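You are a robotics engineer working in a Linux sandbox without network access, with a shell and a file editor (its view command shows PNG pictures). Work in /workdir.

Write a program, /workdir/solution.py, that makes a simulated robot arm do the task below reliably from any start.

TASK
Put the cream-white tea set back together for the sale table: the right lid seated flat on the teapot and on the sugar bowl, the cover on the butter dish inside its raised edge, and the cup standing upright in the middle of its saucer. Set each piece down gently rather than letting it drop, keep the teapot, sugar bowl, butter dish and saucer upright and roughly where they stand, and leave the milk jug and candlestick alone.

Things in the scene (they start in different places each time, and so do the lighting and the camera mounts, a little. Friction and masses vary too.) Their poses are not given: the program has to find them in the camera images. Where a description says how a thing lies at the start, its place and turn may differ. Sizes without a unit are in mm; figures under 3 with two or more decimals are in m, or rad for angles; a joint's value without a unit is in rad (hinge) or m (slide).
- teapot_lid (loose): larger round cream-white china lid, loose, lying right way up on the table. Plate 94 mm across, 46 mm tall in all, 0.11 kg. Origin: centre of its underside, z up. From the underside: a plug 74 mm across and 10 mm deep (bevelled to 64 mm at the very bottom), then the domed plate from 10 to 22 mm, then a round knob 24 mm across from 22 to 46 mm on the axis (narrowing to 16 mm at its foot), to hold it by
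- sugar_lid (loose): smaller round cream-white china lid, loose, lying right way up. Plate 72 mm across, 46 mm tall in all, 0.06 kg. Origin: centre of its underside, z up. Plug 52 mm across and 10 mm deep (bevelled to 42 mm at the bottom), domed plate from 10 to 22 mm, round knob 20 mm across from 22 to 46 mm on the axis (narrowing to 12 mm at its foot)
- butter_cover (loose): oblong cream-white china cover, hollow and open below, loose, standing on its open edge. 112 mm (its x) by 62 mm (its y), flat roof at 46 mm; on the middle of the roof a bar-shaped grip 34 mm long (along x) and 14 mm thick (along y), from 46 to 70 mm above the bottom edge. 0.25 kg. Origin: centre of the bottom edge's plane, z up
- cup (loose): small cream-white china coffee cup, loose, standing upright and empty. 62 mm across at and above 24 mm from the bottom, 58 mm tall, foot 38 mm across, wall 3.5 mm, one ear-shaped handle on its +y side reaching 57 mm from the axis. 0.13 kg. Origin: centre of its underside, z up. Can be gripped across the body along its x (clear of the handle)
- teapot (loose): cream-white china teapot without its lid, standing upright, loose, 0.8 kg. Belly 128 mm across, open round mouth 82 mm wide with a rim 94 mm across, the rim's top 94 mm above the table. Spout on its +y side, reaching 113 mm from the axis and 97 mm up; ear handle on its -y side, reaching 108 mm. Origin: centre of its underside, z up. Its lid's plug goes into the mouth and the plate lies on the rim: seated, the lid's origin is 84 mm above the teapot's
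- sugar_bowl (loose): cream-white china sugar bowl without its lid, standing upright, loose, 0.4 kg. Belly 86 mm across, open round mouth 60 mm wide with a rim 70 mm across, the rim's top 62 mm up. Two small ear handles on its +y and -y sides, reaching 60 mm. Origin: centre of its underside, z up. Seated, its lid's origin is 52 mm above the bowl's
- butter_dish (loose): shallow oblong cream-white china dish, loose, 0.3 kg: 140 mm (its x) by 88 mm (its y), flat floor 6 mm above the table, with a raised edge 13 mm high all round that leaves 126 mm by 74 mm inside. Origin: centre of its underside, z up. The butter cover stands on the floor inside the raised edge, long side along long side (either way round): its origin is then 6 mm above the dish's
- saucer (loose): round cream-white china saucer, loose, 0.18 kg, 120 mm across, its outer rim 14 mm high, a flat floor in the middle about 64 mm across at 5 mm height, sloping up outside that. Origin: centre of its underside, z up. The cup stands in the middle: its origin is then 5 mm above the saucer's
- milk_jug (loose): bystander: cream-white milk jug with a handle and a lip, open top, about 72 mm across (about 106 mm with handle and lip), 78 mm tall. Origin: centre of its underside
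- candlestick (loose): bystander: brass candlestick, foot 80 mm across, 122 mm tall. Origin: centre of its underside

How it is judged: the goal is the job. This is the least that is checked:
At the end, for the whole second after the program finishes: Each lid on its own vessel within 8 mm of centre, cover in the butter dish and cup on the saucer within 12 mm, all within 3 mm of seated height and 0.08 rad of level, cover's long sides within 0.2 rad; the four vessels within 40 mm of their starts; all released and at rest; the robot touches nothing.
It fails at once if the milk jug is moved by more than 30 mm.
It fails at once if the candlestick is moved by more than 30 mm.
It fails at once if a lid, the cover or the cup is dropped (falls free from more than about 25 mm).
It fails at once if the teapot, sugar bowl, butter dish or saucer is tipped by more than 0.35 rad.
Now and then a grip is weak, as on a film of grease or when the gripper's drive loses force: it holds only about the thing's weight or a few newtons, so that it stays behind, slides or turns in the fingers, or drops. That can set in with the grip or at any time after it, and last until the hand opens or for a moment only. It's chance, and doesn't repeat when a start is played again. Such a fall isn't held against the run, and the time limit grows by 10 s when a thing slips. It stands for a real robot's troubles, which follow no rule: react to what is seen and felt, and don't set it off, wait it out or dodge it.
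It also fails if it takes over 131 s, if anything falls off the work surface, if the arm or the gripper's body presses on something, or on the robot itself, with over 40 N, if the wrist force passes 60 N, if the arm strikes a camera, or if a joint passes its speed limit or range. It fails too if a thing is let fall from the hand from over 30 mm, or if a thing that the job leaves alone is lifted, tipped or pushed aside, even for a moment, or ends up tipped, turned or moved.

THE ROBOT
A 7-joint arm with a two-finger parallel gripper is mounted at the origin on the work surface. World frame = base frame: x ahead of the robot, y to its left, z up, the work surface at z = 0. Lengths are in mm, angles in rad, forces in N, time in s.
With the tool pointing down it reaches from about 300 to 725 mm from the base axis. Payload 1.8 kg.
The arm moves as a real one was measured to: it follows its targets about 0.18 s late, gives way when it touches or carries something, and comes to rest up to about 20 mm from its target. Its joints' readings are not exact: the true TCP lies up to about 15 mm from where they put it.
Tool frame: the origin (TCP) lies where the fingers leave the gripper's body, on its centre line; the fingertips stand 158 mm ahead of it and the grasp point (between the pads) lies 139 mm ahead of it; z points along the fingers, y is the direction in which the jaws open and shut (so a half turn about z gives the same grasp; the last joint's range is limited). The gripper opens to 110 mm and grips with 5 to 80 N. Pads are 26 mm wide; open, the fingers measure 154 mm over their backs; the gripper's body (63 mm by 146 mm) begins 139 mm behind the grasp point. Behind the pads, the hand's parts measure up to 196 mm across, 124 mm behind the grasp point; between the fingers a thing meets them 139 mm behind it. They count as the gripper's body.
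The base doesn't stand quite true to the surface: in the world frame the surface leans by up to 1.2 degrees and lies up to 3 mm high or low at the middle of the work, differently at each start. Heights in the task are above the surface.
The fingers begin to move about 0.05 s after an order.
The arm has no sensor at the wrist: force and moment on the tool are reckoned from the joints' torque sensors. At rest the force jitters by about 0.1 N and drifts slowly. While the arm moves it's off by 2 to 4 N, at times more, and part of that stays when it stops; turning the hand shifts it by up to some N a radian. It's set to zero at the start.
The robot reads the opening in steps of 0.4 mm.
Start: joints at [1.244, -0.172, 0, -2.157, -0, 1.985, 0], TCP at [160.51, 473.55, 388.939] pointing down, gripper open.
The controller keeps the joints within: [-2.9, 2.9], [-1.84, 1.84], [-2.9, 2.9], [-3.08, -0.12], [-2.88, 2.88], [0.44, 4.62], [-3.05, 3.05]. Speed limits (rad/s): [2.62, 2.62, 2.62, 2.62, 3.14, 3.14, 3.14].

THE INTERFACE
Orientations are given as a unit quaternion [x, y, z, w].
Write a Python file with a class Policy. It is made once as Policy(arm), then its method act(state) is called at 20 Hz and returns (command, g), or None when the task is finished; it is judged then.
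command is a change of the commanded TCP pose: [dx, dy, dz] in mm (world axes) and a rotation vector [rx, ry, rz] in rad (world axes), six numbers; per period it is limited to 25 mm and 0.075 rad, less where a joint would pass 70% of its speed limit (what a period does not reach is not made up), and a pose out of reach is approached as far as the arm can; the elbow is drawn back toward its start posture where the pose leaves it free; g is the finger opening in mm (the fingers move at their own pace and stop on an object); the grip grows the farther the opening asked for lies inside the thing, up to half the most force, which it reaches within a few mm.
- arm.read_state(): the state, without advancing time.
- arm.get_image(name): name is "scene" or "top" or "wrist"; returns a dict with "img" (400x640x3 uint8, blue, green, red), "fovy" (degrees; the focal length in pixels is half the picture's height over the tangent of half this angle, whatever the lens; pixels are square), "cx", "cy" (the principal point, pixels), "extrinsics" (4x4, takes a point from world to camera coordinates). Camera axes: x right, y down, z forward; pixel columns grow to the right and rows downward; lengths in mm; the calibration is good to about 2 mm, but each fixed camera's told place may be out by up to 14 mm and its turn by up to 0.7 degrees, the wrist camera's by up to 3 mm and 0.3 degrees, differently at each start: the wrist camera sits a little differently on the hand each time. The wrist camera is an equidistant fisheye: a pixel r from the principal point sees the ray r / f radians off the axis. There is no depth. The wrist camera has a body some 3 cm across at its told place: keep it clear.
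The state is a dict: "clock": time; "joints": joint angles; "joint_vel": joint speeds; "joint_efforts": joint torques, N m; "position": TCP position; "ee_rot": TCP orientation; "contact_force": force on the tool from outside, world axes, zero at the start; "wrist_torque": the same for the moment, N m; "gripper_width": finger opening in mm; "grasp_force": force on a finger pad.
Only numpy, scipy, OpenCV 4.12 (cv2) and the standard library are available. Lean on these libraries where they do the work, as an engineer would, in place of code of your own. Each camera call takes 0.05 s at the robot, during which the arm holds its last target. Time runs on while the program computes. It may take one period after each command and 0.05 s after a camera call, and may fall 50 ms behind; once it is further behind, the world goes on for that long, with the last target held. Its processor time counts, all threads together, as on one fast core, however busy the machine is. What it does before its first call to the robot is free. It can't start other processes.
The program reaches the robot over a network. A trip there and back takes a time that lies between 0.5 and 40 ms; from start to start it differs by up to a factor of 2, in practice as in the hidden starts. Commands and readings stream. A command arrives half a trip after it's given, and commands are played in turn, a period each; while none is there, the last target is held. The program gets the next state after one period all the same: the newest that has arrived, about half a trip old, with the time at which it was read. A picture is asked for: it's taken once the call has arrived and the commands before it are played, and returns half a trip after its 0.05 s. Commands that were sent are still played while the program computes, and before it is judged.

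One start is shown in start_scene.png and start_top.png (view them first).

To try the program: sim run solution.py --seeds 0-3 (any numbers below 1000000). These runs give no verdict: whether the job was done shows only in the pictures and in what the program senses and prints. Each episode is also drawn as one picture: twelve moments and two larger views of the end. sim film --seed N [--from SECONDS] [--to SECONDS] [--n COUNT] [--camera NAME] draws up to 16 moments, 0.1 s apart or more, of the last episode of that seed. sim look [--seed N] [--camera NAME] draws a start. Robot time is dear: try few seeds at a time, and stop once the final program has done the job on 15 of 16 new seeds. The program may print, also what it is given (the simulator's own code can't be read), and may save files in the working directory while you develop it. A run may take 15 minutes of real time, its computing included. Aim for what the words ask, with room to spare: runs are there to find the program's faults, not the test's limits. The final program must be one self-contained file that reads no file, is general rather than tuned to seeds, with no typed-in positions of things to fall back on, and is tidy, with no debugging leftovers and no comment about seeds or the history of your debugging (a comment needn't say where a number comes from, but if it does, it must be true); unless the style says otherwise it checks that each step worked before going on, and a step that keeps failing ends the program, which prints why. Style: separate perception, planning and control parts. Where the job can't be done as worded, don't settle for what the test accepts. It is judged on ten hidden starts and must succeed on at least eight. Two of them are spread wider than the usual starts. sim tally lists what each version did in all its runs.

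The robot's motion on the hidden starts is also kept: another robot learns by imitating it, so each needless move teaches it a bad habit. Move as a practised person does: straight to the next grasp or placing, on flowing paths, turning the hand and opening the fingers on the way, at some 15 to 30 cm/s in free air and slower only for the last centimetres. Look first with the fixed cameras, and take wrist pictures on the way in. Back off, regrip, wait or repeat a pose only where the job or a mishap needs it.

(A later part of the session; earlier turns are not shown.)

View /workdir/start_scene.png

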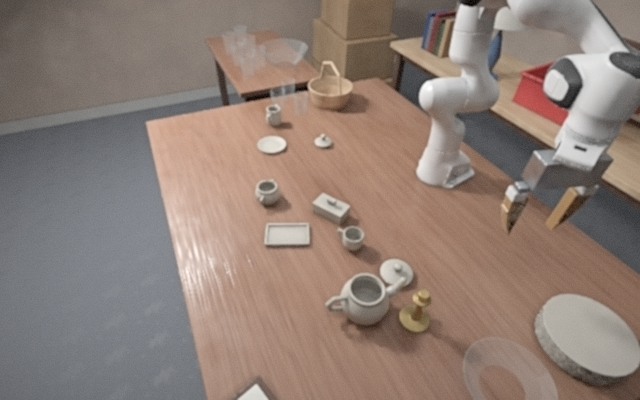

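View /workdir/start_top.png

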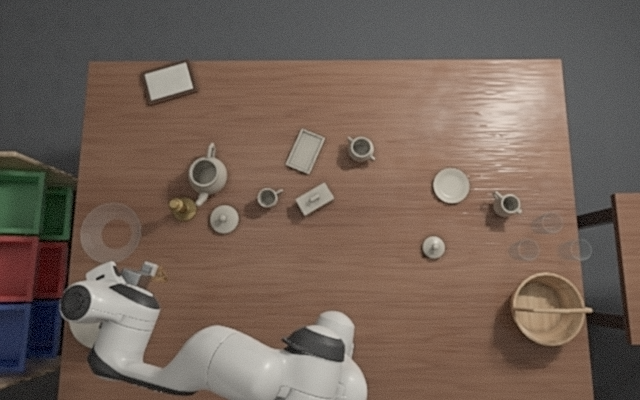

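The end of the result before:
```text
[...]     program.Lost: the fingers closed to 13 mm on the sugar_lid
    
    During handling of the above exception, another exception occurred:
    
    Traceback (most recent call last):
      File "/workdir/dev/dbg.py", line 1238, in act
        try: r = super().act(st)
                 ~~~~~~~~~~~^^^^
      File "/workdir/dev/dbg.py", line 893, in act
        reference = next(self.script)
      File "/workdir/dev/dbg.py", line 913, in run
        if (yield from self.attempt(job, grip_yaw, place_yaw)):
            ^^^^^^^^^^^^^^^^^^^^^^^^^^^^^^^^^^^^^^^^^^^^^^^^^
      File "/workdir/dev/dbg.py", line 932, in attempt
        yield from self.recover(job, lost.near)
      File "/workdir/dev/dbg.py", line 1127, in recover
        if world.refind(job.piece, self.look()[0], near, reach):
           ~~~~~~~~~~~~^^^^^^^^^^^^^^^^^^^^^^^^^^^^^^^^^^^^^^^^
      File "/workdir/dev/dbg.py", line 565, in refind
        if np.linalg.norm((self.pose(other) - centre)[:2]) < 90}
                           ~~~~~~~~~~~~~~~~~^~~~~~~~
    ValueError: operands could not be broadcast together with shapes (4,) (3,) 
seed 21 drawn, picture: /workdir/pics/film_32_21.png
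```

```bash
cd /workdir/dev; python3 show.py 9 log 9.0 9.7;  python3 show.py 14 log 9.0 9.6|cut -c1-8,120-; python3 show.py 14 log 15.3 16.5;  python3 show.py 14 pics 15 19; python3 show.py 8 fits 3 7; python3 show.py 8 log 5.6 6.9
```

View /workdir/dev/a.png

```text
9.00 [543.1 121.   27.5] [543.2 120.7  27.1] e [-0.1  0.3  2. ] [ 0.4 -0.4 -0.6] trim [-2.5  2.7  3.1] F [-1.5 -2.6 -2.8] g 31.6 w 41.2 gf 0.0 
9.05 [543.1 121.   27.5] [543.1 120.7  26.8] e [-0.   0.3  1.6] [ 0.4 -0.4 -0.6] trim [-2.5  2.8  3.3] F [-1.9 -2.7 -2.8] g 28.0 w 37.8 gf 0.0 
9.10 [543.1 121.   27.5] [543.1 120.7  26.8] e [-0.   0.3  1.2] [ 0.4 -0.4 -0.6] trim [-2.5  2.8  3.5] F [-1.8 -2.5 -1.6] g 24.2 w 34.4 gf 0.0 Y
9.15 [543.1 121.   27.5] [543.1 120.7  26.8] e [-0.   0.3  1. ] [ 0.4 -0.4 -0.6] trim [-2.5  2.8  3.5] F [-2.  -2.6 -1.5] g 20.4 w 30.6 gf 0.0 Y
9.20 [543.1 121.   27.5] [543.1 120.7  26.8] e [-0.   0.3  0.8] [ 0.4 -0.4 -0.6] trim [-2.5  2.8  3.5] F [-2.  -2.7 -1.5] g 16.6 w 27.2 gf 0.0 Y
9.25 [543.1 121.   27.5] [543.1 120.7  26.8] e [0.  0.3 0.8] [ 0.4 -0.4 -0.6] trim [-2.5  2.8  3.5] F [-1.8 -2.7 -1.2] g 12.8 w 23.4 gf 0.0 Y
9.30 [543.1 121.   27.5] [543.1 120.8  26.8] e [0.  0.2 0.7] [ 0.4 -0.4 -0.6] trim [-2.5  2.8  3.5] F [-2.  -2.9 -1.9] g 9.0 w 19.7 gf 0.3 Y
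9.35 [543.1 121.   27.5] [543.1 120.8  26.8] e [0.  0.2 0.7] [ 0.3 -0.4 -0.6] trim [-2.5  2.8  3.5] F [-2.1 -2.2 -1.7] g 9.0 w 15.9 gf 15.7 Y
9.40 [543.1 121.   27.5] [543.1 120.8  26.8] e [0.  0.2 0.7] [ 0.3 -0.4 -0.6] trim [-2.5  2.8  3.5] F [-2.1 -2.3 -1.6] g 21.3 w 13.2 gf 40.1 
9.45 [543.1 121.   27.5] [543.1 120.8  26.8] e [0.  0.2 0.7] [ 0.3 -0.4 -0.6] trim [-2.4  2.8  3.5] F [-2.  -2.4 -1.5] g 33.7 w 12.9 gf 40.0 
9.50 [543.1 121.   27.5] [543.1 120.8  26.8] e [0.  0.2 0.7] [ 0.3 -0.4 -0.6] trim [-2.4  2.9  3.6] F [-1.9 -2.5 -1.6] g 46.0 w 16.6 gf 6.5 
9.55 [543.1 121.   29. ] [543.  120.8  26.8] e [0.  0.2 0.7] [ 0.3 -0.4 -0.6] trim [-2.4  2.9  3.7] F [-2.  -2.7 -1.8] g 46.0 w 24.2 gf 0.0 
9.60 [543.1 121.   31.2] [543.  120.8  26.8] e [0.  0.2 0.7] [ 0.3 -0.4 -0.6] trim [-2.4  2.9  3.8] F [-2.  -2.7 -1.7] g 46.0 w 34.8 gf 0.0 
9.65 [543.1 121.   35.4] [543.  120.8  26.8] e [0.  0.2 0.7] [ 0.3 -0.4 -0.6] trim [-2.4  2.9  3.9] F [-2.1 -2.7 -1.7] g 46.0 w 42.0 gf 0.0 
9.70 [543.1 121.   41.6] [543.1 120.8  26.8] e [0.  0.2 0.8] [ 0.3 -0.4 -0.6] trim [-2.4  3.   4. ] F [-2.3 -2.9 -1.6] g 46.0 w 44.6 gf 0.0 
9.01 [52g 38.8 w 46.1 gf 0.0 
9.06 [52g 35.2 w 44.2 gf 0.0 
9.11 [52g 31.6 w 41.2 gf 0.0 
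9.16 [52g 28.0 w 37.8 gf 0.0 
9.21 [52g 24.2 w 34.4 gf 0.0 Y
9.26 [522] g 20.4 w 30.6 gf 0.0 Y
9.31 [522] g 16.6 w 27.2 gf 0.0 Y
9.36 [525] g 12.8 w 23.4 gf 0.0 Y
9.41 [522] g 9.0 w 19.7 gf 0.4 Y
9.46 [523] g 9.0 w 15.9 gf 37.9 
9.51 [525] g 9.0 w 15.9 gf 40.0 
9.56 [522] g 9.0 w 15.9 gf 40.0 
15.31 [459.3 219.1  28.4] [459.4 221.6  39. ] e [-0.  -2.4  0.9] [ 0.2 -0.   0.1] trim [-1.1  0.4  1.8] F [-0.3  1.2 -0.5] g 50.0 w 49.9 gf 0.0 
15.36 [459.3 219.1  28.4] [459.  221.   35.1] e [ 0.3 -1.8  1.8] [ 0.2 -0.1  0.1] trim [-1.1  0.2  2.1] F [ 0.3  1.3 -1.8] g 50.0 w 49.9 gf 0.0 
15.41 [459.3 219.1  28.4] [458.7 220.3  32. ] e [ 0.6 -1.2  2.3] [ 0.3 -0.2  0.1] trim [-1.   0.   2.3] F [-0.8  1.  -0.7] g 46.4 w 49.9 gf 0.0 
15.46 [459.3 219.1  28.4] [458.5 219.8  29.8] e [ 0.8 -0.7  2.5] [ 0.3 -0.2  0.2] trim [-0.9 -0.1  2.7] F [-0.4  1.6 -0.4] g 42.8 w 49.9 gf 0.0 
15.51 [459.3 219.1  28.4] [458.4 219.5  28.5] e [ 0.8 -0.3  2.4] [ 0.3 -0.3  0.2] trim [-0.8 -0.1  3. ] F [-0.4  1.1 -0.5] g 39.2 w 48.4 gf 0.0 
15.56 [459.3 219.1  28.4] [458.5 219.3  27.8] e [ 0.8 -0.1  2. ] [ 0.3 -0.3  0.2] trim [-0.7 -0.1  3.2] F [ 0.2  0.9 -0.2] g 35.6 w 45.4 gf 0.0 
15.61 [459.3 219.1  28.4] [458.6 219.1  27.7] e [0.7 0.  1.5] [ 0.3 -0.3  0.2] trim [-0.6 -0.1  3.4] F [-0.5  0.9  0.3] g 32.0 w 42.0 gf 0.0 
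15.66 [459.3 219.1  28.4] [458.6 219.1  27.7] e [0.7 0.1 1.1] [ 0.3 -0.3  0.3] trim [-0.5 -0.1  3.5] F [-0.4  0.7  0.2] g 28.2 w 38.2 gf 0.0 Y
15.71 [459.3 219.1  28.4] [458.6 219.   27.7] e [0.6 0.1 0.9] [ 0.3 -0.3  0.3] trim [-0.5 -0.1  3.5] F [-0.2  0.7  0.5] g 24.4 w 34.8 gf 0.0 Y
15.76 [459.3 219.1  28.4] [458.6 219.   27.7] e [0.6 0.1 0.8] [ 0.3 -0.3  0.3] trim [-0.5 -0.1  3.5] F [-0.3  0.5  0.2] g 20.6 w 31.0 gf 0.0 Y
15.81 [459.3 219.1  28.4] [458.6 219.   27.7] e [0.6 0.1 0.7] [ 0.3 -0.3  0.3] trim [-0.5 -0.1  3.5] F [-0.5  1.6  0.4] g 16.8 w 27.2 gf 0.4 Y
15.86 [459.3 219.1  28.4] [458.6 219.   27.7] e [0.6 0.1 0.7] [ 0.3 -0.3  0.3] trim [-0.5 -0.1  3.5] F [-0.3  1.   0.6] g 13.0 w 23.4 gf 0.3 Y
15.91 [459.3 219.1  29.8] [458.7 218.9  27.7] e [0.6 0.2 0.6] [ 0.3 -0.3  0.3] trim [-0.5 -0.1  3.5] F [-1.3  1.3 -0.2] g 13.0 w 20.0 gf 40.4 
15.96 [459.3 219.1  31.9] [458.7 218.9  27.7] e [0.6 0.2 0.6] [ 0.3 -0.3  0.3] trim [-0.5 -0.1  3.6] F [-1.1  1.4 -0.1] g 13.0 w 20.0 gf 40.0 
16.01 [459.3 219.1  36.2] [458.7 218.9  27.7] e [0.6 0.2 0.6] [ 0.3 -0.3  0.3] trim [-0.4 -0.1  3.7] F [-1.1  1.5 -0. ] g 13.0 w 20.0 gf 40.0 
16.06 [459.3 219.1  42.4] [458.7 218.9  27.8] e [0.6 0.2 0.7] [ 0.3 -0.3  0.3] trim [-0.3 -0.   3.8] F [-1.1  1.5 -0.3] g 13.0 w 18.9 gf 28.4 
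16.11 [459.8 218.   49. ] [458.8 219.   28. ] e [0.5 0.2 0.9] [ 0.3 -0.3  0.3] trim [-0.3 -0.   3.9] F [-0.8  1.1 -1. ] g 13.0 w 20.8 gf 8.4 
16.16 [461.2 215.1  55. ] [459.2 219.1  28.8] e [0.1 0.  1. ] [ 0.3 -0.2  0.3] trim [-0.3 -0.   4. ] F [-0.8  0.8 -0.8] g 13.0 w 21.2 gf 6.2 
16.21 [463.6 209.9  61.1] [459.5 219.2  30.7] e [-0.2 -0.   1. ] [ 0.3 -0.1  0.3] trim [-0.3 -0.   4.1] F [-0.9  0.7 -1.7] g 13.0 w 21.5 gf 5.9 
16.26 [467.  202.6  67.1] [459.4 219.   33.7] e [-0.1  0.   0.9] [ 0.2 -0.1  0.3] trim [-0.3 -0.   4.2] F [-0.4  0.3 -2.1] g 13.0 w 21.2 gf 5.9 
16.31 [471.4 193.2  73. ] [459.5 218.5  38. ] e [0.  0.1 0.7] [ 0.2 -0.1  0.3] trim [-0.3  0.   4.3] F [ 0.4  1.2 -3.4] g 13.0 w 20.4 gf 5.9 
16.36 [476.5 182.4  78.8] [459.9 217.3  43.3] e [0.1 0.3 0.3] [ 0.2 -0.1  0.1] trim [-0.3  0.   4.4] F [-1.5  2.1 -0.9] g 13.0 w 17.4 gf 1.8 
16.41 [476.5 182.4  78.8] [461.4 214.8  49.5] e [-0.4  0.6 -0.5] [ 0.2 -0.  -0.1] trim [-0.3  0.1  4.3] F [-0.3  1.8 -1.5] g 25.3 w 14.7 gf 0.0 
16.46 [476.5 182.4  78.8] [463.5 210.5  56. ] e [-0.8  1.3 -1.2] [ 0.1 -0.  -0.3] trim [-0.4  0.3  4.2] F [-0.5  1.5 -0.3] g 37.7 w 13.6 gf 0.0 
5.06 6 teapot_lid [ -0.6  -0.4 -27.1] -0.59 d [-1.3 -0.4 -0.9] seen 0.60 agr 0.86 [0.3 0.3 1.5] cam [ 69.  17. 249.]
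5.06 6 teapot [586.9 362.5  -1. ] 5.323 d [ 1.9  1.8 -6.2] seen 1.00 agr 0.97 [0.3 0.5 0.9] cam [  13. -122.  343.]
5.38 7 teapot_lid [ -0.4  -0.4 -27.2] -0.59 d [ 0.2  0.  -0.1] seen 0.60 agr 0.69 [0.2 0.2 0.5] cam [ 69.  17. 249.]
5.38 7 teapot [587.4 361.3   0. ] 5.323 d [-0.1 -1.1  1.4] seen 0.97 agr 0.87 [0.3 0.3 1. ] cam [ 35. -39. 367.]
5.59 8 teapot_lid [ -0.3  -0.4 -27.2] -0.59 d [ 0.2 -0.  -0. ] seen 0.60 agr 0.86 [0.2 0.2 0.5] cam [ 69.  17. 249.]
5.59 8 teapot [587.6 360.7   0.1] 5.323 d [-0.2 -0.6 -0.1] seen 0.57 agr 0.87 [0.4 0.4 1.6] cam [ 44.  12. 374.]
5.82 9 teapot_lid [ -0.2  -0.5 -27.3] -0.59 d [ 0.1 -0.1 -0.1] seen 0.60 agr 0.72 [0.2 0.2 0.5] cam [ 69.  17. 249.]
6.98 10 teapot_lid [587.3 361.   86.4] 0.025 d [-0.1 -1.7  0. ] seen 0.67 agr 0.97 [0.3 0.3 0.9] cam [ 46.  53. 250.]
5.72 [587.6 361.4 136.6] [586.3 337.6 152.3] e [-0.3 -2.6  0.4] [-0.2 -0.1  0. ] trim [-1.7  0.9  1.7] F [-1.9  3.5 -2. ] g 13.0 w 20.0 gf 40.0 
5.77 [587.6 361.3 132.2] [587.2 345.4 151.5] e [-0.6 -3.   0.6] [-0.2 -0.1  0. ] trim [-1.7  0.5  1.8] F [-2.   4.8 -1.3] g 13.0 w 20.0 gf 40.0 
5.82 [587.5 361.3 124.4] [588.  351.5 149.6] e [-0.1 -1.6  1.9] [-0.2 -0.2 -0. ] trim [-1.9 -0.1  2.2] F [-1.   4.2  0.1] g 13.0 w 20.0 gf 40.0 
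5.93 [587.5 361.3 122.1] [586.9 358.1 140.5] e [ 0.5 -1.2  2.7] [-0.2 -0.3 -0. ] trim [-1.8 -0.2  2.6] F [-2.2  4.2  0.2] g 13.0 w 20.0 gf 40.0 
5.98 [587.5 361.3 120.3] [586.7 359.1 136.2] e [ 0.8 -0.4  3.3] [-0.1 -0.4  0. ] trim [-1.7 -0.3  3. ] F [-2.2  3.8 -0.9] g 13.0 w 20.0 gf 40.0 
6.03 [587.5 361.3 118.5] [587.2 359.8 132.2] e [0.4 0.3 3.4] [-0.1 -0.4 -0. ] trim [-1.7 -0.2  3.4] F [-2.   3.3 -1.3] g 13.0 w 20.0 gf 40.0 
6.08 [587.5 361.3 116.8] [588.  360.3 128.6] e [-0.4  0.4  3.3] [-0.2 -0.2 -0. ] trim [-1.7 -0.2  3.8] F [-1.6  3.2 -1.9] g 13.0 w 20.0 gf 40.0 
6.13 [587.5 361.3 115. ] [588.3 360.3 125.5] e [-0.7  0.7  3.1] [-0.2 -0.2  0. ] trim [-1.8 -0.1  4.2] F [-0.3  2.4 -1.7] g 13.0 w 20.0 gf 40.0 
6.18 [587.5 361.3 113.3] [588.2 360.3 123.1] e [-0.6  0.9  2.6] [-0.2 -0.1  0. ] trim [-1.9  0.   4.5] F [-1.2  2.9 -2.5] g 13.0 w 20.0 gf 40.0 
6.23 [587.5 361.3 111.5] [587.9 360.3 121.3] e [-0.4  0.9  2. ] [-0.3 -0.1 -0. ] trim [-1.9  0.2  4.8] F [-0.8  2.9 -2.3] g 13.0 w 20.0 gf 40.0 Y
6.28 [587.5 361.3 109.8] [587.5 360.4 119.8] e [0.  0.9 1.2] [-0.3 -0.1 -0. ] trim [-1.9  0.3  4.8] F [-1.7  3.3 -1.7] g 13.0 w 20.0 gf 40.0 Y
6.33 [587.5 361.3 108. ] [587.1 360.5 118.6] e [0.4 0.7 0.4] [-0.3 -0.1 -0. ] trim [-1.9  0.4  4.8] F [-1.5  5.1 -1.1] g 13.0 w 20.0 gf 40.0 Y
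6.38 [587.5 361.3 106.3] [586.7 360.8 117.4] e [ 0.8  0.5 -0.3] [-0.3 -0.1 -0.1] trim [-1.8  0.4  4.8] F [-1.5  4.9 -1.4] g 13.0 w 20.0 gf 40.0 Y
6.43 [587.5 361.3 104.5] [586.4 361.1 116.2] e [ 1.1  0.2 -0.9] [-0.3 -0.1 -0.1] trim [-1.6  0.4  4.8] F [-1.8  4.   0.8] g 13.0 w 20.0 gf 40.0 Y
6.48 [587.5 361.3 102.8] [586.5 361.4 115.8] e [ 1.  -0.1 -2.3] [-0.3 -0.1 -0.1] trim [-1.5  0.4  4.8] F [-0.9  2.9  2.9] g 13.0 w 20.0 gf 40.0 Y
6.53 [587.5 361.3 101. ] [586.9 361.7 115.8] e [ 0.6 -0.4 -4.1] [-0.4  0.  -0.1] trim [-1.5  0.4  4.8] F [-0.9  3.3 -0.3] g 13.0 w 18.9 gf 27.7 Y
6.58 [587.5 361.3  99.3] [587.  361.8 115.4] e [ 0.4 -0.5 -5.4] [-0.4  0.1 -0.1] trim [-1.4  0.3  4.8] F [-1.4  2.9  0.9] g 13.0 w 20.4 gf 10.8 Y
6.63 [587.2 361.9 112.5] [587.2 361.9 114.5] e [ 0.3 -0.6 -6.3] [-0.4  0.1 -0.1] trim [-1.4  0.2  4.8] F [-1.4  3.2  0.3] g 18.0 w 20.8 gf 8.9 Y
6.68 [587.2 361.9 112.5] [587.3 362.1 113.3] e [-0.1 -0.1 -0.7] [-0.4  0.1 -0.1] trim [-1.4  0.2  4.8] F [-3.9  2.2 10.4] g 23.0 w 18.9 gf 31.7 Y
6.73 [587.2 361.9 112.5] [587.5 362.2 113.3] e [-0.3 -0.2 -0.8] [-0.5  0.1 -0.1] trim [-1.4  0.2  4.8] F [-2.1  2.8  5.8] g 28.0 w 18.1 gf 30.7 Y
6.78 [587.2 361.9 112.5] [587.6 362.3 113.6] e [-0.4 -0.3 -1.1] [-0.5  0.2 -0.2] trim [-1.4  0.2  4.8] F [-1.6  2.7  0.9] g 35.3 w 20.8 gf 8.7 Y
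6.83 [587.2 361.9 112.5] [587.6 362.3 113.7] e [-0.4 -0.4 -1.1] [-0.5  0.2 -0.2] trim [-1.4  0.2  4.8] F [-1.1  3.3 -0.8] g 42.7 w 24.6 gf 0.0 Y
6.88 [587.2 361.9 112.5] [587.5 362.5 113.7] e [-0.3 -0.5 -1.1] [-0.5  0.2 -0.2] trim [-1.4  0.2  4.8] F [-0.7  3.3 -0.6] g 50.0 w 30.2 gf 0.0 Y
```

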